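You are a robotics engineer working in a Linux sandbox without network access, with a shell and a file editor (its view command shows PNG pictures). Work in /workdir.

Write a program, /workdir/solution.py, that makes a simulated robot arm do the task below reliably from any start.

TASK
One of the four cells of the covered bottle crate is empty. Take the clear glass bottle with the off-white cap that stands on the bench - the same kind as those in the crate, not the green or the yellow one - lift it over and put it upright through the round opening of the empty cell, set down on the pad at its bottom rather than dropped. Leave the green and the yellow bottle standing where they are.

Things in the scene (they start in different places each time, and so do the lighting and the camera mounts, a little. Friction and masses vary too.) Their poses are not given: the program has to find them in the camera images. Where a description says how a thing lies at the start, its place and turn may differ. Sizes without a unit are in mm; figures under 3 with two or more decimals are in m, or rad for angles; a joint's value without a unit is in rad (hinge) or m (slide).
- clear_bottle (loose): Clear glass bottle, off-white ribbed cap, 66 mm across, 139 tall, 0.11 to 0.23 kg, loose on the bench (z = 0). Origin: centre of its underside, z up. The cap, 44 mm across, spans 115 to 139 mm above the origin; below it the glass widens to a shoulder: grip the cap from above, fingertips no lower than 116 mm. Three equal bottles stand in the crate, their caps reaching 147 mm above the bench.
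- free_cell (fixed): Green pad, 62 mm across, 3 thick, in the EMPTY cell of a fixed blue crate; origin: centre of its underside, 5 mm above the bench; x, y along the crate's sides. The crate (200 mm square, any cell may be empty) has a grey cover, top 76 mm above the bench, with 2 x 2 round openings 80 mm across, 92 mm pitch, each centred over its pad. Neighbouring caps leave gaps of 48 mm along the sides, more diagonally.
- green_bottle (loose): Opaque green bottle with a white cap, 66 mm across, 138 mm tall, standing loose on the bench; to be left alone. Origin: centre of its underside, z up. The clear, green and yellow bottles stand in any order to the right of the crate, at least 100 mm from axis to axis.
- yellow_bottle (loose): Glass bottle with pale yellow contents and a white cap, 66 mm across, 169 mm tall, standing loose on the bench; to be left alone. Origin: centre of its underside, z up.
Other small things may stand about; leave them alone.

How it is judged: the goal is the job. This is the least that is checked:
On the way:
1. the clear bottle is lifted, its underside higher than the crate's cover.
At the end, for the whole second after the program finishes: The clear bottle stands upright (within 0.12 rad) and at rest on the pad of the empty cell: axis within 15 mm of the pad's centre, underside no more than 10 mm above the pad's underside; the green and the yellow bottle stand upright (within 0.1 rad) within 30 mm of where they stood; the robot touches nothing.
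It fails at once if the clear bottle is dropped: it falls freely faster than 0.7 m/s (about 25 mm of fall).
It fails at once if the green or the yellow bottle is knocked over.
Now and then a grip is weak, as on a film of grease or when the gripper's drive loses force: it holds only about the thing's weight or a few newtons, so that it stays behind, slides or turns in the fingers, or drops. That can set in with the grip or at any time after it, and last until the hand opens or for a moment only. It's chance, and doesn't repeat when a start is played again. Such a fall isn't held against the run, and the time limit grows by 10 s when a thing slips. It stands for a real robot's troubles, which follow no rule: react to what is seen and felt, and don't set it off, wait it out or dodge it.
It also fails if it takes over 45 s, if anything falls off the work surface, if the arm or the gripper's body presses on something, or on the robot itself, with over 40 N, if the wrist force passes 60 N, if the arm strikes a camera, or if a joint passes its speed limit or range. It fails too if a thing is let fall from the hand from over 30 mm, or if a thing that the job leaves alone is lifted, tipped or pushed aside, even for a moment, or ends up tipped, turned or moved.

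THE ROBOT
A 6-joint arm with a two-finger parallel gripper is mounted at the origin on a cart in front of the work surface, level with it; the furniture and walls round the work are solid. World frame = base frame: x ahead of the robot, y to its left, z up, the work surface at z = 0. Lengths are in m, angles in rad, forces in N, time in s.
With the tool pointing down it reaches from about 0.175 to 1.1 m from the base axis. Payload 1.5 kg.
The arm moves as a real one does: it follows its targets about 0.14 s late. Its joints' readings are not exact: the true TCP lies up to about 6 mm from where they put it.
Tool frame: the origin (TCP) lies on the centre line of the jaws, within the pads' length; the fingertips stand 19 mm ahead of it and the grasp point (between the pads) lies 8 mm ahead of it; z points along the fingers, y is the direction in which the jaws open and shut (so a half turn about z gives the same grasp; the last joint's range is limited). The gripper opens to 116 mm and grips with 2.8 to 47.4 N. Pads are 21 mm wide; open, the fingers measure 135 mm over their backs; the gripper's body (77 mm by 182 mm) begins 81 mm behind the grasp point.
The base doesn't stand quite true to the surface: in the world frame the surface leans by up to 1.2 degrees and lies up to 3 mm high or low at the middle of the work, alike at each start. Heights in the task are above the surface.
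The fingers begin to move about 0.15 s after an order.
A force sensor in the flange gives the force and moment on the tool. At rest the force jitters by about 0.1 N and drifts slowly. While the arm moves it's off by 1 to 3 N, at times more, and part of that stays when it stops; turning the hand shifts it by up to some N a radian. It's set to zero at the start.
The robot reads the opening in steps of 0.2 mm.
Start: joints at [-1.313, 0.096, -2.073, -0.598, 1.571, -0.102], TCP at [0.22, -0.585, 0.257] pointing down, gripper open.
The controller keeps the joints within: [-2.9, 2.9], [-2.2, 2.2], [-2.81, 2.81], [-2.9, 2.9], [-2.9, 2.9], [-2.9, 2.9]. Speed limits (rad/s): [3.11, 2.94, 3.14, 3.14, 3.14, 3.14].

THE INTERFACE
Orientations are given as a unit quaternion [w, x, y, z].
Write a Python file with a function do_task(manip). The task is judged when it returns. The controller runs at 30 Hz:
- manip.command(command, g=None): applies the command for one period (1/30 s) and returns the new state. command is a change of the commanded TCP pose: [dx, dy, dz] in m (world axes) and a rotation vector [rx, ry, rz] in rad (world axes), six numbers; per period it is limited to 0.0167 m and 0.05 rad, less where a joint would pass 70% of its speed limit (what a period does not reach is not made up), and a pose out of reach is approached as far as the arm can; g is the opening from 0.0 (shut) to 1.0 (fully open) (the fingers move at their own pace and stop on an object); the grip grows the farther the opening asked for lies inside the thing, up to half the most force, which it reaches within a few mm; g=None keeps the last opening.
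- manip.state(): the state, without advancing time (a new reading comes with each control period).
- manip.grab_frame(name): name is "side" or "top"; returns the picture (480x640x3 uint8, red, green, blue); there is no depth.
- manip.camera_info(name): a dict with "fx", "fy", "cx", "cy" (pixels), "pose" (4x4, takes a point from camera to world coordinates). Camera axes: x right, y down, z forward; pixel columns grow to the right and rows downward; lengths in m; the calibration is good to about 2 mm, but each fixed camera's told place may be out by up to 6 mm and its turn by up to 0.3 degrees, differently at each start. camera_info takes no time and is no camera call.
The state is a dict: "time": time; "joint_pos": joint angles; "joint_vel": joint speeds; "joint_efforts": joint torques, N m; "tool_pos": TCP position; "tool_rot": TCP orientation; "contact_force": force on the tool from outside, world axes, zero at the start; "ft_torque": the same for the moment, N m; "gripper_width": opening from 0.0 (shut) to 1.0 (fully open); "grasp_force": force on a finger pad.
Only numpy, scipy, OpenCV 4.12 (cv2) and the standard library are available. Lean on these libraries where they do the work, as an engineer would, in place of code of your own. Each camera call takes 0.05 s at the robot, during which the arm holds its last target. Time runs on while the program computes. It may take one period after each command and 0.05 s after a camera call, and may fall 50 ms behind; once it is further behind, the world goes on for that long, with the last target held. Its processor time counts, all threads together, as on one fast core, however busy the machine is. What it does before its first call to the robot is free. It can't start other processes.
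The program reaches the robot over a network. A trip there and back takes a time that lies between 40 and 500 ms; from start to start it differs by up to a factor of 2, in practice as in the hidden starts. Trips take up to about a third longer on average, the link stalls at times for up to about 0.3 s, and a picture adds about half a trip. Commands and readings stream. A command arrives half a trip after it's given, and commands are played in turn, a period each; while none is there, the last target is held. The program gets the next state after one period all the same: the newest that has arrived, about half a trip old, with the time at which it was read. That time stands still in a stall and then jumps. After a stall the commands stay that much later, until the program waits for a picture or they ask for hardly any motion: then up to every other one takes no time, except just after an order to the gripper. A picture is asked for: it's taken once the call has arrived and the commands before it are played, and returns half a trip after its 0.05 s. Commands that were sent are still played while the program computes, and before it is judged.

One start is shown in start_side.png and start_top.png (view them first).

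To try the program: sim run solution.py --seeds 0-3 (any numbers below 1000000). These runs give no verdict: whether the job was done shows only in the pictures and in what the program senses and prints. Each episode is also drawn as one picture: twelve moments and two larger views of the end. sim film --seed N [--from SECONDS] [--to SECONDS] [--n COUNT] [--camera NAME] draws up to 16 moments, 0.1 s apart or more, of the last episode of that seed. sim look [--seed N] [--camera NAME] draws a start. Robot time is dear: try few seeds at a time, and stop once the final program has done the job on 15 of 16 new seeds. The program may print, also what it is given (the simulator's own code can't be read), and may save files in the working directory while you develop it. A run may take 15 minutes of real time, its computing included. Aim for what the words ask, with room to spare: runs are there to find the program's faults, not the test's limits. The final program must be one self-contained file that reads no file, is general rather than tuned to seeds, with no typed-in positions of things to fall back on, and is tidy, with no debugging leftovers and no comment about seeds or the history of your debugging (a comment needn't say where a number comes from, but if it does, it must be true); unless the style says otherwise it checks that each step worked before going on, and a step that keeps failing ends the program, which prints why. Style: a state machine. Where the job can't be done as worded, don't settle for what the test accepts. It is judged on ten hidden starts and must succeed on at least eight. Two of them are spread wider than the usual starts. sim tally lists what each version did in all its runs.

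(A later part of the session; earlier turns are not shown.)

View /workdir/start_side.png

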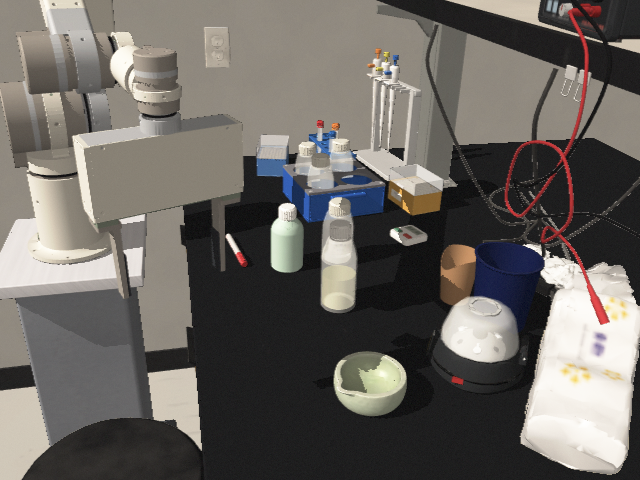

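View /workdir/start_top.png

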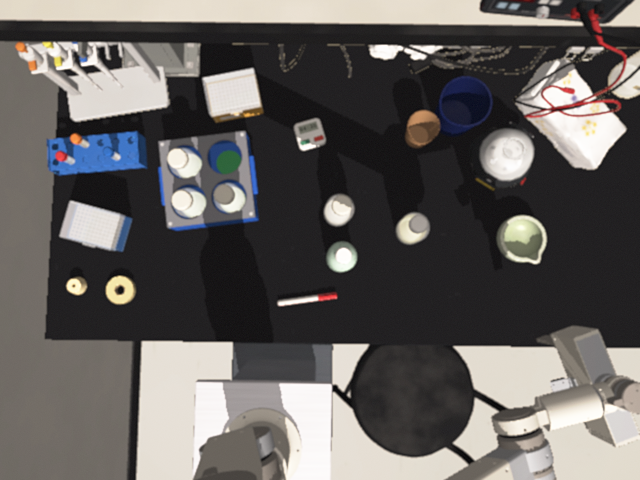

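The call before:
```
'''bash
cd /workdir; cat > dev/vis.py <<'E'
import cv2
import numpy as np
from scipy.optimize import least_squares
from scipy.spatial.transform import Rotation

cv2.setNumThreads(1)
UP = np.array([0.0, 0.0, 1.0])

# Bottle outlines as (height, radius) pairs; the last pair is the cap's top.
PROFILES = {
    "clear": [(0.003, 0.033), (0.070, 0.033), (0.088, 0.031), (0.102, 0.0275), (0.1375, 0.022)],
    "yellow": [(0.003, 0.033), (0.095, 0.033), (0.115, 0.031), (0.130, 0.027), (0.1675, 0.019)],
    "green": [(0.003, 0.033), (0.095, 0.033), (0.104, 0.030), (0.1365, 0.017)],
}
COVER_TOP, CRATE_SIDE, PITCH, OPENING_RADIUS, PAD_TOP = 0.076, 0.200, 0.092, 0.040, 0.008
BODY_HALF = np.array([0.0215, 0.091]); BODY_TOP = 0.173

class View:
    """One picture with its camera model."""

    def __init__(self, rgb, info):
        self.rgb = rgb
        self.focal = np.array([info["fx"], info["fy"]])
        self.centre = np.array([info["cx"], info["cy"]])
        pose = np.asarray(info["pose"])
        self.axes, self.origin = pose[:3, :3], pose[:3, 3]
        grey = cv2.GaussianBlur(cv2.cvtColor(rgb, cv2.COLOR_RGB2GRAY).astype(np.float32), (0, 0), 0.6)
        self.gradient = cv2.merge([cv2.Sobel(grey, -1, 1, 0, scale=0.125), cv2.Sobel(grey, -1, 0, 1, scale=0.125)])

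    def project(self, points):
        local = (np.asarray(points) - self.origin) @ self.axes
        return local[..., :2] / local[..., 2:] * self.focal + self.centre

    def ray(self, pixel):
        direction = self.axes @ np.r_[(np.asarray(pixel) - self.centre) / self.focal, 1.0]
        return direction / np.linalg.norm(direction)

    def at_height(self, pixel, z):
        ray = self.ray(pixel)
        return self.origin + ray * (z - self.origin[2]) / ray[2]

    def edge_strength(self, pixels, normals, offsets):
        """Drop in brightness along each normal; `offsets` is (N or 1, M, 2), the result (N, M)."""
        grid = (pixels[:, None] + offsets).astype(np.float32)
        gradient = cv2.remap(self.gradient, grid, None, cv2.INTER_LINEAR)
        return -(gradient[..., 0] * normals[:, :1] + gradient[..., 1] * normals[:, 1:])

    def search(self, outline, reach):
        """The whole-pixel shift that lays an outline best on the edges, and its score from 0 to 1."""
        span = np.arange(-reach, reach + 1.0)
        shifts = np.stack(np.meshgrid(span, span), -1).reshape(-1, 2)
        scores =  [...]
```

View /workdir/pics/a.png

View /workdir/pics/b.png

```text
0 [0.604 0.144 0.076] 0.88 195 0.12
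   [1.015 0.08 ] g-0.042 y0.083 capy0.083 c 0.11 0.35 0.43 [-7.6 -7.4]| y 0.00 0.40 0.47 [4.  3.5]| g 0.11 0.40 0.48 [ 6.8 -7.5]|
   [ 1.013 -0.078] g-0.037 y0.073 capy0.070 c 0.00 0.20 0.22 [7.6 8.5]| y 0.00 0.23 0.20 [ 2.9 -2.5]| g 0.00 0.23 0.20 [ 7.3 -2.2]|
   [ 1.011 -0.236] g-0.042 y0.093 capy0.085 c 0.00 0.00 0.15 [-2. -3.]| y 0.00 0.25 0.24 [-5.8 -5.5]| g 0.00 0.00 0.20 [-0.5 -3.6]|
   [ 1.009 -0.396] g-0.042 y0.088 capy0.086 c 0.11 0.00 0.14 [5. 0.]| y 0.11 0.30 0.17 [-5.2 -2.5]| g 0.12 0.00 0.15 [ 7. -1.]|
   [ 1.008 -0.508] g-0.038 y0.083 capy0.101 c 0.12 0.00 0.01 [-7. -5.]| y 0.11 0.00 0.00 [-7. -7.]| g 0.11 0.00 0.00 [-7. -7.]|
   [ 0.861 -0.698] g-0.056 y0.135 capy-0.047 c 0.36 0.00 0.02 [-6. -7.]| y 0.25 0.00 0.04 [-6. -7.]| g 0.31 0.00 0.03 [-7. -7.]|
   [ 0.822 -0.648] g-0.106 y0.066 capy0.050 c 0.41 0.17 0.22 [3.2 6.3]| y 0.31 0.45 0.49 [ 4.3 -5.6]| g 0.30 0.30 0.32 [1.3 4.7]|
   [ 0.725 -0.093] g-0.004 y0.020 capy0.043 c 0.39 0.65 0.45 [ 7.6 -0.9]| y 0.31 0.47 0.43 [ 7.9 -1.5]| g 0.34 0.28 0.31 [4.6 1.8]|
   [ 0.617 -0.198] g-0.017 y0.147 capy0.016 c 0.78 0.40 0.41 [ 2.2 -0.2]| y 0.50 0.97 0.89 [2.5 1.4]| g 0.53 0.33 0.39 [7.1 2.8]|
   [ 0.49  -0.469] g-0.018 y0.077 capy0.060 c 0.94 0.93 0.95 [5.5 2.1]| y 0.55 0.00 0.09 [1. 7.]| g 0.73 0.45 0.61 [ 4.9 -1.6]|
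   [ 0.481 -0.19 ] g0.086 y0.141 capy0.008 c 0.84 0.62 0.78 [2.2 3.3]| y 1.00 0.45 0.46 [4.3 6.3]| g 1.00 0.72 0.88 [5.3 3.5]|
   [ 0.199 -0.155] g-0.033 y0.056 capy0.056 c 0.20 0.33 0.29 [-6.   2.6]| y 0.23 0.00 0.05 [-4.  2.]| g 0.23 0.33 0.28 [-0.4  0.8]|
   [ 0.118 -0.831] g-0.083 y0.104 capy0.105 c 0.22 0.00 0.00 [-7. -7.]| y 0.25 0.00 0.00 [-7. -7.]| g 0.25 0.00 0.00 [-7. -7.]|
1 [0.491 0.014 0.076] 0.85 343 0.11
   [ 0.832 -0.663] g-0.048 y0.026 capy0.200 c 0.34 0.23 0.28 [-0.2  4.9]| y 0.31 0.35 0.32 [-9.6 -8.6]| g 0.31 0.00 0.24 [-7. -1.]|
   [ 0.731 -0.1  ] g-0.004 y0.004 capy0.012 c 0.42 0.78 0.60 [ 1.6 -1.7]| y 0.31 0.47 0.47 [-1.3 -0.9]| g 0.36 0.70 0.66 [ 6.5 -3.3]|
   [ 0.593 -0.176] g0.110 y0.104 capy0.003 c 1.00 0.57 0.75 [-1.5  1.4]| y 0.75 0.38 0.37 [-7.6 -7.1]| g 1.00 0.97 0.91 [-2.9  1. ]|
   [ 0.503 -0.204] g-0.012 y0.080 capy0.004 c 0.62 0.38 0.33 [-5.6  4.8]| y 0.53 1.00 0.91 [-5.  -0.9]| g 0.55 0.50 0.37 [-1.1  0.7]|
   [ 0.479 -0.336] g-0.013 y0.028 capy0.033 c 0.50 0.95 0.87 [-3.4 -2.5]| y 0.41 0.35 0.19 [-3.1 -9.3]| g 0.48 0.38 0.76 [-2.  -3.7]|
   [ 0.221 -0.175] g-0.021 y0.030 capy0.032 c 0.34 0.40 0.30 [2.7 0.1]| y 0.25 0.33 0.23 [-8.5  5.3]| g 0.27 0.42 0.29 [ 5.4 -3.8]|
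   [ 0.063 -0.577] g-0.025 y0.050 capy0.068 c 0.25 0.00 0.11 [4. 7.]| y 0.16 0.00 0.08 [3. 1.]| g 0.25 0.00 0.07 [ 5. -6.]|
2 [0.489 0.195 0.076] 0.85 273 0.12
   [ 1.028 -0.886] g-0.034 y0.040 capy0.036 c 0.12 0.00 0.00 [-7. -7.]| y 0.00 0.00 0.00 [-7. -7.]| g 0.16 0.00 0.00 [-7. -7.]|
   [ 0.868 -0.71 ] g-0.051 y0.079 capy-0.118 c 0.36 0.00 0.02 [-5. -2.]| y 0.31 0.00 0.01 [-7.  7.]| g 0.28 0.00 0.01 [-7. -4.]|
   [ 0.83  -0.663] g-0.088 y0.005 capy0.097 c 0.33 0.23 0.27 [6.2 4.9]| y 0.34 0.28 0.31 [ 2.8 -7.9]| g 0.36 0.30 0.33 [-4.7  0.2]|
   [ 0.728 -0.103] g0.000 y0.000 capy0.006 c 0.42 0.75 0.67 [ 4.9 -1.9]| y 0.34 0.50 0.50 [ 1.6 -1.5]| g 0.34 0.70 0.60 [ 8.4 -4.1]|
   [ 0.53  -0.135] g-0.012 y0.008 capy0.024 c 0.56 1.00 0.96 [-0.5  2.2]| y 0.09 0.55 0.50 [-12.1   3.7]| g 0.09 0.50 0.79 [2.4 0. ]|
   [ 0.516 -0.345] g-0.012 y0.054 capy0.003 c 0.61 0.47 0.35 [-3.6 -3.6]| y 0.56 1.00 0.97 [-4.2 -2.8]| g 0.55 0.45 0.31 [-0.1 -3.5]|
   [ 0.424 -0.189] g0.106 y0.091 capy0.001 c 1.00 0.57 0.84 [-2.2  1. ]| y 0.89 0.53 0.56 [ 1.1 -7. ]| g 0.89 1.00 0.97 [0.7 1.3]|
   [ 0.22 -0.19] g-0.026 y0.022 capy0.022 c 0.27 0.33 0.24 [6.  0.5]| y 0.28 0.30 0.21 [-5.5  6. ]| g 0.31 0.40 0.21 [ 8.7 -2.1]|
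3 [0.555 0.067 0.076] 0.92 165 0.11
   [ 1.015 -0.899] g-0.023 y0.028 capy0.024 c 0.22 0.00 0.00 [-7. -7.]| y 0.20 0.00 0.00 [-7. -7.]| g 0.22 0.00 0.00 [-7. -7.]|
   [ 0.816 -0.656] g-0.062 y0.028 capy0.030 c 0.36 0.15 0.22 [-3.1  1.8]| y 0.36 0.40 0.39 [ 6.2 -7.3]| g 0.36 0.25 0.33 [4.  3.8]|
   [ 0.721 -0.1  ] g-0.004 y-0.010 capy0.005 c 0.42 0.68 0.63 [ 6.1 -3.3]| y 0.34 0.47 0.44 [ 3.1 -3.5]| g 0.31 0.68 0.43 [ 9.9 -6.1]|
   [ 0.586 -0.269] g-0.010 y-0.015 capy0.004 c 0.66 0.90 0.99 [0.1 1. ]| y 0.47 0.00 0.06 [ 7. -3.]| g 0.47 0.47 0.72 [ 0.4 -1.7]|
   [ 0.515 -0.382] g0.110 y0.106 capy-0.008 c 0.80 0.45 0.64 [-0.4 -0.2]| y 0.59 0.20 0.17 [ 5.7 -0.9]| g 0.66 0.97 0.97 [ 2.9 -0.5]|
   [ 0.501 -0.172] g-0.009 y0.057 capy-0.008 c 0.64 0.42 0.38 [6.5 2.9]| y 0.47 0.80 0.90 [ 2.2 -0.2]| g 0.47 0.70 0.43 [6.1 2.7]|
   [ 0.204 -0.76 ] g-0.004 y0.000 capy0.007 c 0.27 0.00 0.07 [ 4. -7.]| y 0.22 0.00 0.08 [7. 3.]| g 0.17 0.00 0.09 [ 7. -1.]|
   [ 0.213 -0.176] g0.000 y0.005 capy0.004 c 0.33 0.33 0.21 [7.4 8.8]| y 0.28 0.00 0.05 [-7. -4.]| g 0.30 0.40 0.22 [9.8 4.1]|
4 [0.479 0.134 0.076] 0.73 346 0.11
   [ 1.028 -0.882] g-0.034 y0.052 capy0.052 c 0.17 0.00 0.00 [-7. -7.]| y 0.12 0.00 0.00 [-7. -7.]| g 0.14 0.00 0.00 [-7. -7.]|
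   [ 0.88 -0.89] g-0.022 y0.060 capy0.082 c 0.23 0.00 0.00 [-7. -7.]| y 0.22 0.00 0.00 [-7. -7.]| g 0.23 0.00 0.00 [-7. -7.]|
   [ 0.875 -0.705] g-0.071 y0.052 capy-0.092 c 0.34 0.00 0.02 [-6. -3.]| y 0.31 0.00 0.00 [-7. -7.]| g 0.34 0.00 0.02 [-6. -6.]|
   [ 0.835 -0.656] g-0.058 y0.031 capy0.063 c 0.36 0.23 0.30 [6.3 4.3]| y 0.36 0.30 0.26 [ 3.  -8.6]| g 0.31 0.28 0.35 [-3.4  0.9]|
   [ 0.732 -0.097] g-0.004 y0.012 capy0.019 c 0.42 0.80 0.64 [ 2.7 -5.8]| y 0.30 0.75 0.66 [1.1 7.2]| g 0.33 0.57 0.55 [ 8.8 -7.4]|
   [ 0.65 -0.26] g0.094 y0.107 capy0.004 c 0.73 0.47 0.74 [-4.8 -2.9]| y 0.73 0.17 0.24 [ 4.6 -7.5]| g 0.94 0.97 0.90 [-1.9 -3.4]|
   [ 0.566 -0.187] g-0.017 y0.031 capy0.034 c 0.52 0.88 0.90 [-5.4 -3.3]| y 0.47 0.50 0.25 [-2.9  9.8]| g 0.48 0.72 0.86 [-3.8 -4.3]|
   [ 0.493 -0.326] g-0.017 y0.081 capy0.008 c 0.61 0.40 0.33 [-7.9 -6. ]| y 0.42 0.97 0.90 [-2.5 -2.4]| g 0.55 0.40 0.27 [10.9 -3.1]|
   [ 0.213 -0.838] g-0.026 y0.035 capy0.036 c 0.27 0.00 0.00 [-7. -7.]| y 0.22 0.00 0.03 [ 0. -6.]| g 0.25 0.00 0.00 [-7. -7.]|
   [ 0.222 -0.18 ] g-0.025 y0.034 capy0.036 c 0.27 0.40 0.30 [ 5.3 -0.9]| y 0.25 0.30 0.24 [4.  2.9]| g 0.25 0.40 0.28 [ 7.6 -3.3]|
5 [0.506 0.052 0.076] 0.87 82 0.11
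   [ 0.873 -0.893] g-0.029 y0.055 capy0.073 c 0.17 0.00 0.00 [-7. -7.]| y 0.17 0.00 0.00 [-7. -7.]| g 0.23 0.00 0.00 [-7. -7.]|
   [ 0.866 -0.705] g-0.041 y0.096 capy-0.027 c 0.34 0.00 0.00 [-7. -7.]| y 0.31 0.00 0.00 [-7. -7.]| g 0.17 0.00 0.00 [-7. -7.]|
   [ 0.824 -0.644] g-0.079 y0.047 capy-0.013 c 0.42 0.17 0.24 [-2.5  1.5]| y 0.39 0.42 0.55 [ 4.6 -6.8]| g 0.47 0.33 0.34 [7.3 4.1]|
   [ 0.725 -0.1  ] g-0.004 y-0.012 capy-0.008 c 0.39 0.82 0.69 [ 4.9 -5. ]| y 0.34 0.88 0.61 [1.8 7.8]| g 0.33 0.72 0.49 [10.1 -7.4]|
   [ 0.621 -0.217] g0.081 y0.126 capy-0.012 c 0.84 0.60 0.85 [ 2.  -2.1]| y 0.66 0.00 0.07 [ 7. -1.]| g 0.89 1.00 1.00 [ 0.5 -2. ]|
   [ 0.555 -0.38 ] g-0.010 y-0.025 capy0.014 c 0.61 1.00 1.00 [-2.  -5.4]| y 0.41 0.53 0.45 [-2.9  9.3]| g 0.42 0.47 0.70 [-1.7 -7.4]|
   [ 0.477 -0.208] g-0.015 y0.059 capy-0.012 c 0.78 0.40 0.38 [-0.5 -2.5]| y 0.52 0.97 0.97 [-0.6 -2.3]| g 0.55 0.42 0.40 [-5.  -0.2]|
   [ 0.219 -0.754] g-0.004 y0.008 capy-0.012 c 0.11 0.00 0.18 [-2. -4.]| y 0.16 0.20 0.28 [ 2.7 -5.8]| g 0.11 0.00 0.19 [ 1. -7.]|
   [ 0.207 -0.843] g0.000 y-0.014 capy-0.012 c 0.33 0.00 0.00 [-7. -7.]| y 0.28 0.00 0.03 [ 6. -7.]| g 0.34 0.00 0.00 [-7. -7.]|
   [ 0.215 -0.178] g-0.005 y-0.009 capy-0.008 c 0.28 0.40 0.29 [ 6.6 -6.3]| y 0.34 0.30 0.24 [-5.8  0.5]| g 0.31 0.33 0.19 [-3.8 -5.5]|
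   [ 0.138 -0.838] g-0.093 y0.082 capy0.085 c 0.20 0.00 0.00 [-7. -7.]| y 0.20 0.00 0.00 [ 0. -7.]| g 0.25 0.00 0.00 [-7. -7.]|
6 [0.534 0.033 0.076] 0.82 356 0.11
   [ 1.036 -0.881] g-0.042 y0.034 capy0.026 c 0.23 0.00 0.00 [-7. -7.]| y 0.19 0.00 0.00 [-7. -7.]| g 0.25 0.00 0.00 [-7. -7.]|
   [ 0.874 -0.708] g-0.060 y0.080 capy-0.073 c 0.27 0.00 0.00 [-7.  1.]| y 0.30 0.00 0.00 [-7. -4.]| g 0.30 0.00 0.00 [-7. -7.]|
   [ 0.836 -0.659] g-0.041 y-0.009 capy0.125 c 0.31 0.23 0.26 [-2.2 -0.2]| y 0.30 0.17 0.23 [-5.9 -3.9]| g 0.39 0.33 0.34 [-1.5  0.1]|
   [ 0.73  -0.102] g-0.012 y-0.008 capy-0.014 c 0.41 0.78 0.60 [ 5.5 -5.4]| y 0.33 0.90 0.65 [2.5 7.4]| g 0.39 0.78 0.41 [10.2 -7.7]|
   [ 0.551 -0.251] g-0.025 y-0.021 capy-0.006 c 0.70 1.00 0.96 [ 1.6 -2.7]| y 0.45 0.42 0.25 [-0.5 10.5]| g 0.45 0.50 0.74 [ 1.1 -5. ]|
   [ 0.477 -0.384] g-0.020 y0.052 capy-0.009 c 0.70 0.40 0.35 [-2.9 -7.3]| y 0.53 1.00 0.96 [-3.9 -6. ]| g 0.53 0.42 0.33 [-6.6 -6.8]|
   [ 0.415 -0.211] g0.110 y0.078 capy-0.010 c 0.95 0.50 0.74 [-2.6 -2.5]| y 0.67 0.00 0.09 [-5. -1.]| g 0.67 0.95 0.95 [ 0.9 -2.1]|
   [ 0.218 -0.192] g-0.023 y0.005 capy0.007 c 0.27 0.38 0.30 [ 7.4 -2.5]| y 0.25 0.30 0.24 [-6.3  4.3]| g 0.25 0.33 0.22 [-3.5 -1.5]|
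   [ 0.212 -0.804] g-0.019 y0.010 capy0.010 c 0.25 0.00 0.03 [ 7. -3.]| y 0.27 0.00 0.05 [-7. -7.]| g 0.30 0.00 0.03 [ 7. -6.]|
   [ 0.186 -0.179] g-0.023 y0.010 capy0.006 c 0.20 0.28 0.25 [-9.4  7.2]| y 0.20 0.30 0.23 [5.2 7.4]| g 0.19 0.30 0.27 [-8.3 -3.9]|
7 [ 0.566 -0.008  0.076] 0.88 9 0.12
   [ 1.04  -0.863] g-0.036 y0.031 capy0.046 c 0.22 0.00 0.00 [-7. -7.]| y 0.19 0.00 0.00 [-7. -7.]| g 0.20 0.00 0.00 [-7. -7.]|
   [ 0.877 -0.702] g-0.062 y0.114 capy-0.046 c 0.39 0.00 0.03 [-2. -7.]| y 0.36 0.00 0.02 [-7.  7.]| g 0.25 0.00 0.01 [-7. -2.]|
   [ 0.857 -0.854] g-0.022 y0.040 capy0.049 c 0.17 0.00 0.00 [-7. -7.]| y 0.19 0.00 0.00 [-7. -7.]| g 0.23 0.00 0.00 [-7. -7.]|
   [ 0.84  -0.653] g-0.089 y0.017 capy0.137 c 0.41 0.23 0.27 [-4.4  7. ]| y 0.34 0.35 0.49 [-1.3 -2.2]| g 0.31 0.00 0.23 [ 7. -4.]|
   [ 0.735 -0.098] g-0.004 y0.000 capy0.000 c 0.39 0.82 0.69 [-0.5 -2.4]| y 0.33 0.50 0.48 [-4.1 -2.2]| g 0.36 0.70 0.72 [ 5.8 -3.9]|
   [ 0.63 -0.21] g0.104 y0.107 capy-0.004 c 0.86 0.60 0.80 [-3.1  0.3]| y 0.72 0.55 0.50 [-2.4  3.3]| g 0.95 1.00 0.98 [-5.   0.1]|
   [ 0.46  -0.144] g-0.019 y0.073 capy-0.004 c 0.59 0.38 0.32 [ 8.9 -6.1]| y 0.52 1.00 0.83 [-8.9 -0.5]| g 0.52 0.57 0.39 [ 8.7 -7.2]|
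   [ 0.435 -0.369] g-0.020 y-0.005 capy0.031 c 0.67 0.95 0.92 [-4.6 -1.5]| y 0.48 0.57 0.22 [-11.4  -9.5]| g 0.50 0.53 0.72 [-5.2 -3.9]|
   [ 0.263 -0.737] g-0.009 y0.009 capy0.032 c 0.25 0.00 0.08 [-5. -5.]| y 0.20 0.00 0.06 [5. 5.]| g 0.28 0.00 0.08 [-5.  3.]|
   [ 0.224 -0.182] g-0.014 y0.018 capy0.019 c 0.28 0.42 0.26 [ 1.  -4.2]| y 0.27 0.35 0.27 [ 9.8 -2.3]| g 0.31 0.42 0.29 [ 3.1 -6.7]|
   [ 0.228 -0.752] g-0.004 y0.000 capy0.020 c 0.17 0.00 0.18 [-7. -7.]| y 0.22 0.28 0.38 [-3.1 -7.8]| g 0.16 0.15 0.26 [-1.6 -4.3]|
   [ 0.217 -0.8  ] g-0.009 y0.000 capy0.018 c 0.17 0.00 0.09 [-5. -7.]| y 0.17 0.00 0.20 [ 0. -1.]| g 0.19 0.00 0.15 [ 2. -7.]|
   [ 0.217 -0.825] g-0.009 y0.024 capy0.018 c 0.22 0.00 0.05 [7. 0.]| y 0.20 0.00 0.09 [-7. -7.]| g 0.22 0.00 0.04 [ 7. -4.]|
8 [0.542 0.114 0.076] 0.87 261 0.11
   [ 1.023 -0.07 ] g-0.021 y0.026 capy0.024 c 0.00 0.28 0.16 [-6.1  1.5]| y 0.00 0.17 0.16 [-1.4 -6.3]| g 0.00 0.30 0.21 [-4.6  3.1]|
   [ 1.023 -0.264] g-0.022 y0.027 capy0.024 c 0.00 0.23 0.22 [ 0.  -3.6]| y 0.00 0.00 0.11 [-5. -5.]| g 0.00 0.20 0.19 [-6.9 -3.5]|
   [ 1.024 -0.396] g-0.022 y0.027 capy0.023 c 0.12 0.15 0.12 [ 2.8 -6.9]| y 0.12 0.33 0.18 [-2.4 -5.6]| g 0.12 0.20 0.14 [ 4.7 -7.5]|
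   [ 1.025 -0.896] g-0.022 y0.022 capy0.027 c 0.00 0.00 0.00 [-7. -7.]| y 0.00 0.00 0.00 [-7. -7.]| g 0.12 0.00 0.00 [-7. -7.]|
   [ 0.83  -0.658] g-0.076 y0.011 capy0.135 c 0.33 0.23 0.26 [1.8 2.8]| y 0.34 0.28 0.30 [ 2.4 -7.7]| g 0.48 0.33 0.34 [-0.2  2.3]|
   [ 0.731 -0.099] g-0.004 y-0.004 capy-0.003 c 0.42 0.80 0.67 [ 1.8 -2. ]| y 0.31 0.53 0.47 [-2.3 -1.5]| g 0.33 0.93 0.74 [ 0.6 -2.1]|
   [ 0.603 -0.175] g-0.014 y0.080 capy-0.004 c 0.81 0.57 0.41 [-5.2 -0.8]| y 0.52 0.90 0.96 [-5.3 -0. ]| g 0.59 0.55 0.45 [-3.5  0.3]|
   [ 0.475 -0.244] g0.114 y0.102 capy-0.004 c 0.75 0.55 0.80 [-7.2 -1.3]| y 0.61 0.40 0.41 [ 0.3 -4.7]| g 0.62 1.00 0.99 [-3.3 -0.7]|
   [ 0.42  -0.414] g-0.018 y0.000 capy0.020 c 0.83 1.00 0.98 [-3.5 -2.5]| y 0.42 0.40 0.45 [ 0.5 -6.1]| g 0.62 0.47 0.72 [-3.4 -5.5]|
   [ 0.243 -0.708] g-0.042 y0.066 capy-0.008 c 0.12 0.00 0.07 [-4.  7.]| y 0.20 0.20 0.27 [-10.7   1.9]| g 0.14 0.00 0.10 [-7.  4.]|
   [ 0.216 -0.77 ] g-0.008 y-0.008 capy0.011 c 0.14 0.00 0.21 [-6.  4.]| y 0.19 0.17 0.30 [-5.9 -2.8]| g 0.17 0.15 0.25 [-2.  -0.6]|
   [ 0.22  -0.177] g-0.013 y0.009 capy0.009 c 0.28 0.00 0.15 [ 1.8 -3.3]| y 0.27 0.45 0.29 [3.3 4.4]| g 0.28 0.00 0.17 [ 4.6 -4.2]|
   [ 0.124 -0.856] g-0.063 y0.056 capy0.068 c 0.19 0.00 0.00 [-7. -7.]| y 0.19 0.00 0.01 [ 3. -5.]| g 0.20 0.00 0.00 [-7. -7.]|
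9 [0.44  0.151 0.076] 0.97 280 0.11
   [ 0.878 -0.905] g-0.034 y0.076 capy-0.971 c 0.23 0.00 0.00 [-7. -7.]| y 0.19 0.00 0.00 [-7. -7.]| g 0.27 0.00 0.00 [-7. -7.]|
   [ 0.831 -0.663] g-0.096 y0.022 capy0.167 c 0.38 0.23 0.26 [8.5 7.3]| y 0.33 0.35 0.39 [-1.3 -7.5]| g 0.45 0.30 0.32 [2.5 5.2]|
   [ 0.728 -0.101] g0.004 y-0.016 capy0.029 c 0.39 0.78 0.61 [ 7.2 -2.2]| y 0.30 0.47 0.45 [ 3.7 -1.9]| g 0.34 0.65 0.37 [11.  -5.1]|
   [ 0.644 -0.214] g0.066 y0.144 capy-0.012 c 0.80 0.57 0.79 [2.5 1.4]| y 0.61 0.33 0.29 [6.4 1.5]| g 0.72 1.00 0.97 [0.3 0.9]|
   [ 0.573 -0.291] g-0.005 y-0.005 capy0.031 c 0.72 0.90 0.86 [ 2.  -0.5]| y 0.59 0.10 0.19 [ 7.9 -7.5]| g 0.69 0.47 0.70 [ 1.7 -2.5]|
   [ 0.509 -0.366] g-0.005 y0.091 capy-0.011 c 0.83 0.38 0.31 [ 1.4 -2. ]| y 0.72 0.95 0.97 [1.9 0.1]| g 0.69 0.33 0.30 [-2.1 -1.4]|
   [ 0.209 -0.846] g0.014 y-0.019 capy-0.018 c 0.31 0.00 0.00 [-7. -7.]| y 0.30 0.00 0.02 [-7. -7.]| g 0.31 0.00 0.00 [-7. -7.]|
   [ 0.217 -0.183] g0.005 y-0.018 capy-0.015 c 0.30 0.28 0.21 [-6.5 -6.2]| y 0.31 0.30 0.20 [6.4 6. ]| g 0.30 0.40 0.22 [-6.3  3.9]|
   [ 0.133 -0.841] g-0.085 y0.116 capy0.111 c 0.17 0.00 0.00 [-7. -7.]| y 0.16 0.00 0.00 [-7. -7.]| g 0.16 0.00 0.00 [-7. -7.]|
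10 [0.488 0.15  0.076] 0.83 258 0.11
   [ 1.025 -0.882] g-0.043 y0.067 capy-0.017 c 0.22 0.00 0.00 [-7. -7.]| y 0.16 0.00 0.00 [-7. -7.]| g 0.19 0.00 0.00 [-7. -7.]|
   [ 0.865 -0.701] g-0.053 y0.096 capy-0.064 c 0.34 0.00 0.00 [-7. -7.]| y 0.33 0.00 0.00 [-7. -7.]| g 0.28 0.00 0.00 [-7. -7.]|
   [ 0.863 -0.917] g-0.052 y0.077 capy-0.819 c 0.11 0.00 0.00 [-7. -7.]| y 0.12 0.00 0.00 [-7. -7.]| g 0.14 0.00 0.00 [-7. -7.]|
   [ 0.827 -0.654] g-0.108 y0.029 capy0.076 c 0.36 0.23 0.23 [9.3 5. ]| y 0.36 0.20 0.24 [-2.7 -2.2]| g 0.48 0.33 0.33 [3.9 2.6]|
   [ 0.728 -0.098] g-0.008 y0.016 capy0.030 c 0.42 0.60 0.46 [ 3.6 -4.5]| y 0.30 0.50 0.43 [ 0.4 -4.5]| g 0.34 0.93 0.50 [ 8.7 -6.2]|
   [ 0.607 -0.245] g-0.022 y0.119 capy0.009 c 0.83 0.55 0.46 [-2.1 -6.2]| y 0.73 0.97 0.91 [-1.4 -3.9]| g 0.80 0.50 0.35 [-3.8 -5.6]|
   [ 0.508 -0.323] g0.087 y0.109 capy0.005 c 0.92 0.53 0.67 [-5.  -2.8]| y 0.78 0.38 0.26 [-6.5 -0.4]| g 1.00 0.95 0.87 [-1.3 -2.8]|
   [ 0.488 -0.088] g-0.023 y0.024 capy0.046 c 0.20 0.90 0.71 [-2.2 -1.4]| y 0.14 0.68 0.53 [-0.9 -6.7]| g 0.14 0.53 0.54 [-2.  -3.4]|
11 [0.497 0.036 0.076] 0.79 79 0.12
   [ 1.029 -0.883] g-0.022 y0.036 capy0.036 c 0.23 0.00 0.00 [-7. -7.]| y 0.19 0.00 0.00 [-7. -7.]| g 0.25 0.00 0.00 [-7. -7.]|
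   [ 0.829 -0.655] g-0.066 y0.005 capy0.141 c 0.34 0.23 0.27 [3.3 5.5]| y 0.31 0.35 0.48 [ 7.  -3.8]| g 0.34 0.33 0.35 [-2.3  3.5]|
   [ 0.729 -0.097] g-0.008 y-0.004 capy-0.002 c 0.42 0.82 0.71 [ 2.  -2.7]| y 0.33 0.53 0.50 [-1.2 -2.7]| g 0.33 0.65 0.67 [ 7.  -5.2]|
   [ 0.644 -0.183] g0.114 y0.094 capy-0.004 c 0.97 0.57 0.86 [-5.6  0.2]| y 0.69 0.28 0.18 [7.1 4.5]| g 0.86 1.00 1.00 [-2.1  0.2]|
   [ 0.495 -0.17 ] g-0.018 y0.066 capy-0.004 c 0.55 0.57 0.41 [-4.4  0.7]| y 0.52 0.95 0.97 [-5.   1.5]| g 0.42 0.55 0.44 [1.5 2.3]|
   [ 0.423 -0.31 ] g-0.019 y-0.009 capy0.024 c 0.70 1.00 0.96 [-2.5  0.5]| y 0.44 0.30 0.16 [-8.7  1.1]| g 0.45 0.53 0.72 [-3.  -2.1]|
   [ 0.254 -0.691] g-0.031 y0.064 capy-0.008 c 0.30 0.00 0.10 [7. 5.]| y 0.25 0.00 0.11 [-7. -7.]| g 0.23 0.00 0.13 [3. 6.]|
   [ 0.248 -0.73 ] g-0.011 y0.026 capy0.021 c 0.25 0.20 0.21 [-4.3  9.6]| y 0.25 0.00 0.06 [-4.  7.]| g 0.28 0.00 0.13 [ 5. -3.]|
   [ 0.218 -0.179] g-0.013 y0.013 capy0.013 c 0.34 0.38 0.25 [ 3.8 -1.7]| y 0.30 0.30 0.24 [-2.2  3.2]| g 0.34 0.42 0.29 [ 6.5 -4.1]|
   [ 0.215 -0.748] g-0.004 y-0.008 capy0.013 c 0.17 0.00 0.20 [ 3. -4.]| y 0.19 0.15 0.27 [ 1.6 -2.3]| g 0.14 0.00 0.20 [ 7. -4.]|
12 [0.643 0.188 0.076] 0.73 164 0.11
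   [ 0.864 -0.705] g-0.069 y0.047 capy-0.070 c 0.33 0.00 0.02 [-7. -7.]| y 0.38 0.00 0.00 [-7. -7.]| g 0.31 0.00 0.00 [-7. -5.]|
   [ 0.827 -0.655] g-0.071 y0.011 capy0.113 c 0.39 0.25 0.27 [12.2  2.1]| y 0.38 0.15 0.21 [ 3.2 -5.7]| g 0.30 0.28 0.35 [ 5.8 -0.3]|
   [ 0.72 -0.1 ] g-0.012 y0.008 capy-0.000 c 0.39 0.68 0.48 [ 7. -5.]| y 0.30 0.78 0.49 [4.7 7.8]| g 0.31 0.38 0.37 [-7.1  8.1]|
   [ 0.51  -0.247] g-0.013 y0.031 capy0.039 c 0.58 0.72 0.83 [ 0.2 -4.2]| y 0.53 0.80 0.34 [-1.   9.5]| g 0.55 0.68 0.77 [-1.5 -5.4]|
   [ 0.456 -0.389] g0.109 y0.098 capy0.004 c 0.77 0.42 0.52 [ 2.2 -4.3]| y 0.69 0.55 0.29 [7.1 9.5]| g 0.80 0.72 0.72 [ 5.  -5.8]|
   [ 0.416 -0.162] g-0.033 y0.138 capy0.008 c 0.69 0.60 0.39 [ 3.3 -4.5]| y 0.56 0.93 0.85 [ 1.2 -3.9]| g 0.56 0.57 0.37 [ 3.9 -4.6]|
   [ 0.21  -0.183] g-0.021 y0.026 capy0.025 c 0.31 0.35 0.22 [ 8.2 -6.8]| y 0.30 0.33 0.24 [-6.7  0.3]| g 0.28 0.33 0.22 [-0.2 -6.5]|
   [-0.017 -0.407] g-0.022 y0.031 capy0.028 c 0.08 0.45 0.34 [ 5.2 -0.6]| y 0.11 0.00 0.06 [7. 7.]| g 0.09 0.40 0.32 [-1.5 -2.8]|
13 [0.575 0.086 0.076] 0.71 352 0.11
   [1.028 0.018] g-0.026 y0.044 capy0.046 c 0.00 0.00 0.15 [ 3. -6.]| y 0.00 0.50 0.49 [ 6.  -5.6]| g 0.00 0.00 0.17 [0. 2.]|
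   [ 1.026 -0.081] g-0.026 y0.039 capy0.042 c 0.00 0.23 0.19 [6.1 7.1]| y 0.00 0.00 0.19 [-0.2  7. ]| g 0.00 0.35 0.24 [-0.2 -1. ]|
   [ 1.024 -0.173] g-0.026 y0.054 capy0.052 c 0.00 0.17 0.16 [-1.3 -7.3]| y 0.00 0.20 0.19 [ 0.3 -6.5]| g 0.00 0.00 0.16 [3.4 1. ]|
   [ 1.022 -0.264] g-0.022 y0.054 capy0.048 c 0.00 0.35 0.20 [-6.4  1.3]| y 0.00 0.00 0.11 [-7.  3.]| g 0.00 0.35 0.21 [-6.7  2.1]|
   [ 1.02  -0.362] g-0.026 y0.049 capy0.047 c 0.00 0.30 0.23 [-4.2 -3.1]| y 0.00 0.30 0.19 [-6.5 -0.2]| g 0.11 0.35 0.20 [-4.8 -5.1]|
   [ 1.018 -0.467] g-0.026 y0.049 capy0.042 c 0.12 0.00 0.06 [-2. -7.]| y 0.11 0.00 0.11 [ 0. -3.]| g 0.09 0.00 0.08 [ 2. -7.]|
   [ 1.017 -0.545] g-0.022 y0.049 capy0.055 c 0.00 0.00 0.00 [-7. -7.]| y 0.00 0.00 0.00 [-7. -7.]| g 0.00 0.00 0.00 [-7. -7.]|
   [ 0.871 -0.706] g-0.039 y0.096 capy-0.026 c 0.34 0.00 0.04 [-6.  0.]| y 0.30 0.00 0.03 [-7. -5.]| g 0.30 0.00 0.06 [-4.  2.]|
   [ 0.832 -0.655] g-0.047 y0.018 capy0.013 c 0.38 0.17 0.24 [-1.6  2.8]| y 0.28 0.35 0.45 [ 4.8 -5.4]| g 0.45 0.25 0.35 [-0.4  4.2]|
   [ 0.733 -0.099] g-0.004 y0.004 capy0.018 c 0.44 0.78 0.62 [ 3.5 -2.4]| y 0.34 0.50 0.50 [ 0.3 -2.1]| g 0.34 0.95 0.63 [ 8.4 -4.4]|
   [ 0.642 -0.224] g-0.009 y0.017 capy0.033 c 0.50 0.97 0.97 [-6.5  0. ]| y 0.41 0.35 0.45 [-7.3 -5.3]| g 0.38 0.47 0.78 [-0.1 -2.9]|
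   [ 0.498 -0.338] g0.123 y0.098 capy0.004 c 0.95 0.50 0.71 [-5.1 -1.2]| y 0.75 0.00 0.11 [-7. -7.]| g 0.95 0.75 0.94 [-1.6 -1. ]|
   [ 0.492 -0.193] g-0.009 y0.082 capy0.004 c 0.72 0.60 0.41 [-1.6 -1.5]| y 0.53 0.75 0.94 [-2.5 -1.2]| g 0.55 0.62 0.39 [ 0.3 -1.5]|
14 [0.393 0.212 0.076] 0.81 283 0.11
   [ 1.044 -0.877] g-0.079 y0.052 capy0.059 c 0.14 0.00 0.00 [-7. -7.]| y 0.00 0.00 0.00 [-7. -7.]| g 0.12 0.00 0.00 [-7. -7.]|
   [ 0.87  -0.699] g-0.062 y0.101 capy-0.027 c 0.30 0.00 0.02 [-5.  2.]| y 0.33 0.00 0.00 [-7. -7.]| g 0.38 0.00 0.02 [-7.  2.]|
   [ 0.838 -0.655] g-0.029 y0.022 capy0.144 c 0.39 0.23 0.25 [-4.9  6.4]| y 0.38 0.45 0.46 [-6.5 -5.3]| g 0.33 0.28 0.32 [-4.5  6.7]|
   [ 0.725 -0.093] g-0.016 y0.016 capy0.026 c 0.41 0.72 0.52 [ 6.9 -0.4]| y 0.31 0.50 0.45 [ 3.  -0.5]| g 0.36 0.47 0.35 [-8.   3.2]|
   [ 0.602 -0.156] g-0.026 y0.114 capy0.011 c 0.73 0.50 0.43 [-1.7  0.4]| y 0.53 0.95 0.94 [-3.6  1.7]| g 0.52 0.33 0.39 [-5.3  3.6]|
   [ 0.57  -0.411] g-0.022 y0.055 capy0.043 c 0.73 0.80 0.93 [-1.3  1.8]| y 0.52 0.28 0.32 [ 6.2 -8.2]| g 0.70 0.47 0.59 [-2.1 -1.4]|
   [ 0.444 -0.175] g0.093 y0.105 capy0.007 c 1.00 0.57 0.77 [1.9 3.1]| y 0.86 0.47 0.38 [-5.1 -8.4]| g 0.86 0.82 0.90 [0.2 3.4]|
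   [ 0.213 -0.808] g-0.031 y0.045 capy0.047 c 0.19 0.00 0.02 [-7. -7.]| y 0.14 0.00 0.05 [-7. -2.]| g 0.19 0.00 0.01 [ 0. -7.]|
   [-0.028 -0.508] g-0.057 y0.081 capy0.054 c 0.14 0.00 0.02 [3. 2.]| y 0.09 0.00 0.00 [7. 5.]| g 0.14 0.00 0.01 [ 7. -5.]|
15 [0.576 0.188 0.076] 0.78 255 0.11
   [ 1.038 -0.059] g-0.023 y0.042 capy0.040 c 0.00 0.28 0.20 [1.6 0.3]| y 0.00 0.38 0.28 [-0.1 -7.9]| g 0.00 0.35 0.22 [7.5 0.5]|
   [ 1.037 -0.223] g-0.033 y0.043 capy0.040 c 0.00 0.17 0.15 [-3.4 -6.2]| y 0.00 0.00 0.13 [-7.2  6.7]| g 0.00 0.20 0.16 [-4.9 -6.9]|
   [ 1.036 -0.319] g-0.032 y0.043 capy0.040 c 0.00 0.23 0.20 [ 4.2 -0. ]| y 0.00 0.00 0.09 [7. 3.]| g 0.00 0.33 0.23 [-8.6  6. ]|
   [ 1.035 -0.405] g-0.032 y0.043 capy0.038 c 0.11 0.00 0.13 [-11.2   1. ]| y 0.11 0.25 0.13 [-3.8  6.6]| g 0.12 0.00 0.16 [ 2.4 -7.2]|
   [ 1.032 -0.857] g-0.028 y0.043 capy0.043 c 0.00 0.00 0.00 [-7. -7.]| y 0.00 0.00 0.00 [-7. -7.]| g 0.00 0.00 0.00 [-7. -7.]|
   [ 0.87  -0.702] g-0.047 y0.081 capy-0.011 c 0.33 0.00 0.05 [-6.  7.]| y 0.30 0.00 0.06 [-6.  7.]| g 0.39 0.00 0.07 [-7.  4.]|
   [ 0.83  -0.637] g-0.093 y0.026 capy-0.004 c 0.39 0.20 0.23 [3.1 8. ]| y 0.39 0.53 0.54 [ 7.2 -1.4]| g 0.44 0.28 0.36 [0.4 7.2]|
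   [ 0.727 -0.097] g-0.008 y0.000 capy-0.002 c 0.36 0.82 0.63 [ 6.2 -1.6]| y 0.33 0.50 0.48 [ 3.2 -1.6]| g 0.38 0.82 0.37 [11.8 -4. ]|
   [ 0.555 -0.221] g-0.020 y-0.005 capy-0.004 c 0.62 0.97 0.98 [-2.4  2.3]| y 0.45 0.35 0.29 [-7.7 -2.5]| g 0.47 0.50 0.68 [-2.4 -0.5]|
   [ 0.484 -0.129] g0.108 y0.112 capy-0.005 c 0.81 0.68 0.84 [-3.1  2.3]| y 0.67 0.47 0.53 [-1.7  3.7]| g 0.67 0.75 0.98 [0.6 2.1]|
   [ 0.469 -0.369] g-0.016 y0.042 capy-0.006 c 0.75 0.33 0.33 [-1.8 -0.3]| y 0.75 0.80 0.93 [-0.9  0.7]| g 0.67 0.38 0.31 [-12.3   5.4]|
   [ 0.217 -0.183] g-0.019 y0.014 capy0.018 c 0.28 0.33 0.24 [-4.2 -0.7]| y 0.30 0.30 0.27 [-3.3  2.7]| g 0.28 0.38 0.24 [-6.6 -1.6]|
   [ 0.209 -0.686] g-0.017 y0.017 capy0.010 c 0.12 0.00 0.14 [ 7. -1.]| y 0.12 0.28 0.29 [12.7  4.6]| g 0.12 0.00 0.16 [ 7. -7.]|
   [ 0.211 -0.806] g-0.014 y0.019 capy0.017 c 0.27 0.00 0.01 [-4. -5.]| y 0.27 0.00 0.06 [-7. -7.]| g 0.28 0.00 0.00 [-4. -7.]|
   [-0.035  0.015] g-0.049 y0.052 capy0.053 c 0.00 0.35 0.48 [-0.5 -0.4]| y 0.00 0.47 0.51 [4.3 2.5]| g 0.00 0.47 0.55 [ 3.1 -2.1]|
16 [0.604 0.079 0.076] 0.83 85 0.11
   [ 1.037 -0.889] g-0.014 y0.037 capy0.037 c 0.16 0.00 0.00 [-7. -7.]| y 0.14 0.00 0.00 [-7. -7.]| g 0.17 0.00 0.00 [-7. -7.]|
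   [ 0.868 -0.711] g-0.034 y0.094 capy-0.084 c 0.34 0.00 0.01 [-5.  1.]| y 0.34 0.00 0.00 [-7. -7.]| g 0.33 0.00 0.01 [-7. -6.]|
   [ 0.831 -0.664] g-0.018 y0.014 capy0.139 c 0.33 0.23 0.25 [-3.2  0. ]| y 0.31 0.23 0.24 [-9.5 -5.3]| g 0.30 0.28 0.33 [3.7 3.1]|
   [ 0.725 -0.105] g-0.004 y-0.008 capy-0.005 c 0.41 0.80 0.67 [ 7.  -3.8]| y 0.34 0.53 0.50 [ 4.4 -3.7]| g 0.34 0.60 0.32 [12.4 -6. ]|
   [ 0.613 -0.249] g0.110 y0.105 capy-0.004 c 0.83 0.57 0.83 [ 4.3 -0.7]| y 0.70 0.00 0.10 [5. 0.]| g 0.92 1.00 0.98 [ 2.4 -0.8]|
   [ 0.522 -0.368] g-0.010 y0.083 capy-0.004 c 0.83 0.47 0.40 [-1.3 -3.1]| y 0.61 0.85 0.98 [-1.2 -1.7]| g 0.72 0.30 0.31 [-6.2  1.6]|
   [ 0.482 -0.237] g-0.014 y0.005 capy0.016 c 0.47 0.97 1.00 [-0.9 -2.3]| y 0.45 0.38 0.31 [ 0.6 -5.4]| g 0.45 0.47 0.81 [ 0.5 -3.8]|
   [ 0.217 -0.761] g-0.004 y0.000 capy0.013 c 0.19 0.00 0.15 [7. 0.]| y 0.19 0.00 0.15 [ 7. -6.]| g 0.12 0.00 0.10 [-7.  7.]|
   [ 0.217 -0.189] g-0.004 y0.009 capy0.008 c 0.33 0.33 0.20 [-1.8  0.1]| y 0.28 0.33 0.26 [-1.2  3.5]| g 0.30 0.33 0.22 [-4.7 -0.9]|
   [ 0.205 -0.845] g0.000 y0.014 capy0.012 c 0.30 0.00 0.04 [-7. -2.]| y 0.22 0.00 0.05 [-1.  3.]| g 0.30 0.00 0.05 [-6. -7.]|
   [ 0.134 -0.841] g-0.067 y0.071 capy0.070 c 0.30 0.00 0.00 [-7. -7.]| y 0.28 0.00 0.03 [-4.  1.]| g 0.31 0.00 0.00 [-7. -7.]|
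17 [0.586 0.024 0.076] 0.92 175 0.11
   [ 1.014 -0.123] g-0.009 y0.088 capy0.092 c 0.00 0.40 0.27 [-4.2  6.2]| y 0.00 0.30 0.22 [-9.   8.6]| g 0.00 0.50 0.33 [-7.   4.3]|
   [ 1.012 -0.261] g-0.009 y0.103 capy0.098 c 0.00 0.42 0.26 [5.  6.5]| y 0.00 0.00 0.16 [-2.4 -2.2]| g 0.00 0.38 0.29 [2.6 7. ]|
   [ 1.011 -0.4  ] g-0.009 y0.094 capy0.101 c 0.12 0.00 0.14 [-7. -6.]| y 0.11 0.23 0.17 [-5.7 -2.5]| g 0.11 0.00 0.16 [-3. -6.]|
   [ 1.009 -0.513] g-0.013 y0.098 capy0.115 c 0.11 0.00 0.00 [-7. -7.]| y 0.11 0.00 0.00 [-7. -7.]| g 0.11 0.00 0.00 [-7. -7.]|
   [ 0.859 -0.705] g-0.079 y0.152 capy0.021 c 0.39 0.00 0.02 [-7. -7.]| y 0.27 0.00 0.00 [-7. -7.]| g 0.27 0.00 0.01 [-7. -7.]|
   [ 0.822 -0.657] g-0.099 y0.069 capy0.233 c 0.31 0.23 0.26 [8.  6.2]| y 0.39 0.40 0.36 [ 3.  -7.2]| g 0.34 0.28 0.32 [-2.9  0.7]|
   [ 0.722 -0.097] g0.000 y0.016 capy0.047 c 0.41 0.80 0.60 [ 6.6 -0.9]| y 0.31 0.53 0.49 [ 2.7 -0.9]| g 0.33 0.78 0.39 [10.9 -3.3]|
   [ 0.612 -0.234] g-0.012 y0.117 capy0.025 c 0.86 0.40 0.36 [0.2 0.4]| y 0.59 0.80 0.93 [0.4 2.2]| g 0.77 0.40 0.36 [3. 1.]|
   [ 0.491 -0.193] g-0.014 y0.024 capy0.070 c 0.69 0.93 0.82 [2.5 1.7]| y 0.48 0.45 0.55 [ 1.7 -6.6]| g 0.50 0.53 0.64 [ 1.6 -0.3]|
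   [ 0.451 -0.349] g0.065 y0.145 capy0.012 c 0.94 0.50 0.68 [-1.9  2.1]| y 0.73 0.45 0.36 [ 7.3 -7.4]| g 1.00 0.72 0.84 [1.  2.4]|
   [ 0.189 -0.163] g0.000 y0.076 capy0.073 c 0.22 0.28 0.24 [ 4.1 -5.5]| y 0.17 0.00 0.06 [ 6. -2.]| g 0.22 0.30 0.28 [-0.4 -4.2]|
18 [0.442 0.16  0.076] 0.84 256 0.12
   [ 0.87  -0.694] g-0.055 y0.116 capy-0.038 c 0.36 0.00 0.02 [-6.  3.]| y 0.39 0.00 0.00 [-6. -3.]| g 0.42 0.00 0.02 [-7. -5.]|
   [ 0.865 -0.862] g-0.022 y0.059 capy0.074 c 0.27 0.00 0.00 [-7. -7.]| y 0.23 0.00 0.00 [-7. -7.]| g 0.25 0.00 0.00 [-7. -7.]|
   [ 0.835 -0.651] g-0.026 y0.031 capy0.154 c 0.44 0.23 0.27 [-2.9  3.2]| y 0.38 0.42 0.41 [-6.4 -8.4]| g 0.39 0.30 0.35 [7.4 7.4]|
   [ 0.727 -0.095] g-0.004 y0.012 capy0.027 c 0.42 0.75 0.65 [ 4. -6.]| y 0.36 0.70 0.65 [1.9 7.3]| g 0.38 0.62 0.46 [10.1 -7.3]|
   [ 0.634 -0.178] g0.094 y0.113 capy0.003 c 0.88 0.65 0.84 [-5.  -1.3]| y 0.69 0.00 0.18 [7. 3.]| g 0.73 0.90 0.98 [-1.  -1.3]|
   [ 0.489 -0.19 ] g-0.012 y0.075 capy0.003 c 0.53 0.60 0.41 [-5.3 -3.1]| y 0.16 0.97 0.97 [-3.5 -2.2]| g 0.16 0.47 0.38 [-0.1 -2.4]|
   [ 0.418 -0.276] g-0.017 y0.038 capy0.041 c 0.75 0.97 0.96 [-3.4 -1.1]| y 0.50 0.00 0.10 [7. 3.]| g 0.42 0.53 0.71 [-0.9 -3.3]|
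   [ 0.219 -0.791] g-0.009 y0.009 capy0.047 c 0.12 0.00 0.10 [ 6. -6.]| y 0.19 0.00 0.23 [3. 0.]| g 0.17 0.00 0.15 [ 1. -7.]|
   [ 0.219 -0.182] g-0.025 y0.043 capy0.041 c 0.31 0.28 0.26 [2.9 2.5]| y 0.31 0.28 0.21 [3.  5.6]| g 0.33 0.47 0.33 [ 5.6 -0.1]|
   [ 0.216 -0.82 ] g-0.022 y0.044 capy0.046 c 0.14 0.00 0.00 [-7. -7.]| y 0.17 0.00 0.05 [ 7. -4.]| g 0.20 0.00 0.00 [-7. -7.]|
   [ 0.146 -0.816] g-0.072 y0.086 capy0.078 c 0.16 0.00 0.00 [-7. -7.]| y 0.14 0.00 0.05 [-7. -5.]| g 0.17 0.00 0.00 [-7. -7.]|
   [ 0.053 -0.483] g-0.026 y0.044 capy0.012 c 0.12 0.00 0.05 [2. 4.]| y 0.19 0.00 0.06 [-7.  0.]| g 0.25 0.00 0.07 [-1. -5.]|
19 [0.48  0.238 0.076] 0.74 255 0.11
   [ 0.886 -0.885] g-0.032 y0.044 capy-0.016 c 0.22 0.00 0.00 [-7. -7.]| y 0.19 0.00 0.00 [-7. -7.]| g 0.25 0.00 0.00 [-7. -7.]|
   [ 0.872 -0.695] g-0.052 y0.086 capy-0.095 c 0.34 0.00 0.01 [-7. -7.]| y 0.33 0.00 0.00 [-7. -7.]| g 0.34 0.00 0.00 [-7. -7.]|
   [ 0.836 -0.647] g-0.021 y0.018 capy0.138 c 0.34 0.23 0.24 [-0.3  6.1]| y 0.38 0.47 0.49 [-6.2 -6.8]| g 0.31 0.30 0.34 [2.1 6.9]|
   [ 0.729 -0.092] g-0.004 y0.008 capy0.011 c 0.41 0.72 0.58 [ 3.7 -2. ]| y 0.33 0.50 0.48 [-0.1 -2. ]| g 0.34 0.82 0.55 [ 9.4 -3.7]|
   [ 0.583 -0.281] g-0.009 y0.014 capy0.033 c 0.84 0.80 0.94 [-1.1  1.5]| y 0.52 0.00 0.07 [-2. -6.]| g 0.69 0.47 0.64 [-1.2 -1.2]|
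   [ 0.472 -0.336] g0.099 y0.098 capy-0.003 c 0.97 0.57 0.75 [-5.3  1.3]| y 0.67 0.00 0.07 [ 7. -3.]| g 0.72 0.93 0.94 [-1.3  1.7]|
   [ 0.437 -0.181] g-0.019 y0.110 capy-0.000 c 0.58 0.60 0.42 [-0.8  0.9]| y 0.47 1.00 0.95 [-3.8  0.1]| g 0.47 0.55 0.40 [-0.2  0.2]|
   [ 0.216 -0.835] g-0.022 y0.031 capy0.031 c 0.27 0.00 0.00 [-7. -7.]| y 0.27 0.00 0.04 [-1. -2.]| g 0.30 0.00 0.00 [-7. -7.]|
   [ 0.142 -0.832] g-0.075 y0.059 capy0.062 c 0.19 0.00 0.00 [-7. -7.]| y 0.19 0.00 0.02 [-5. -7.]| g 0.20 0.00 0.00 [-7. -7.]|
   [ 0.051 -0.48 ] g-0.017 y0.031 capy-0.011 c 0.11 0.00 0.06 [-4. -1.]| y 0.17 0.28 0.28 [ 6.7 -5.1]| g 0.27 0.00 0.08 [7. 1.]|
```

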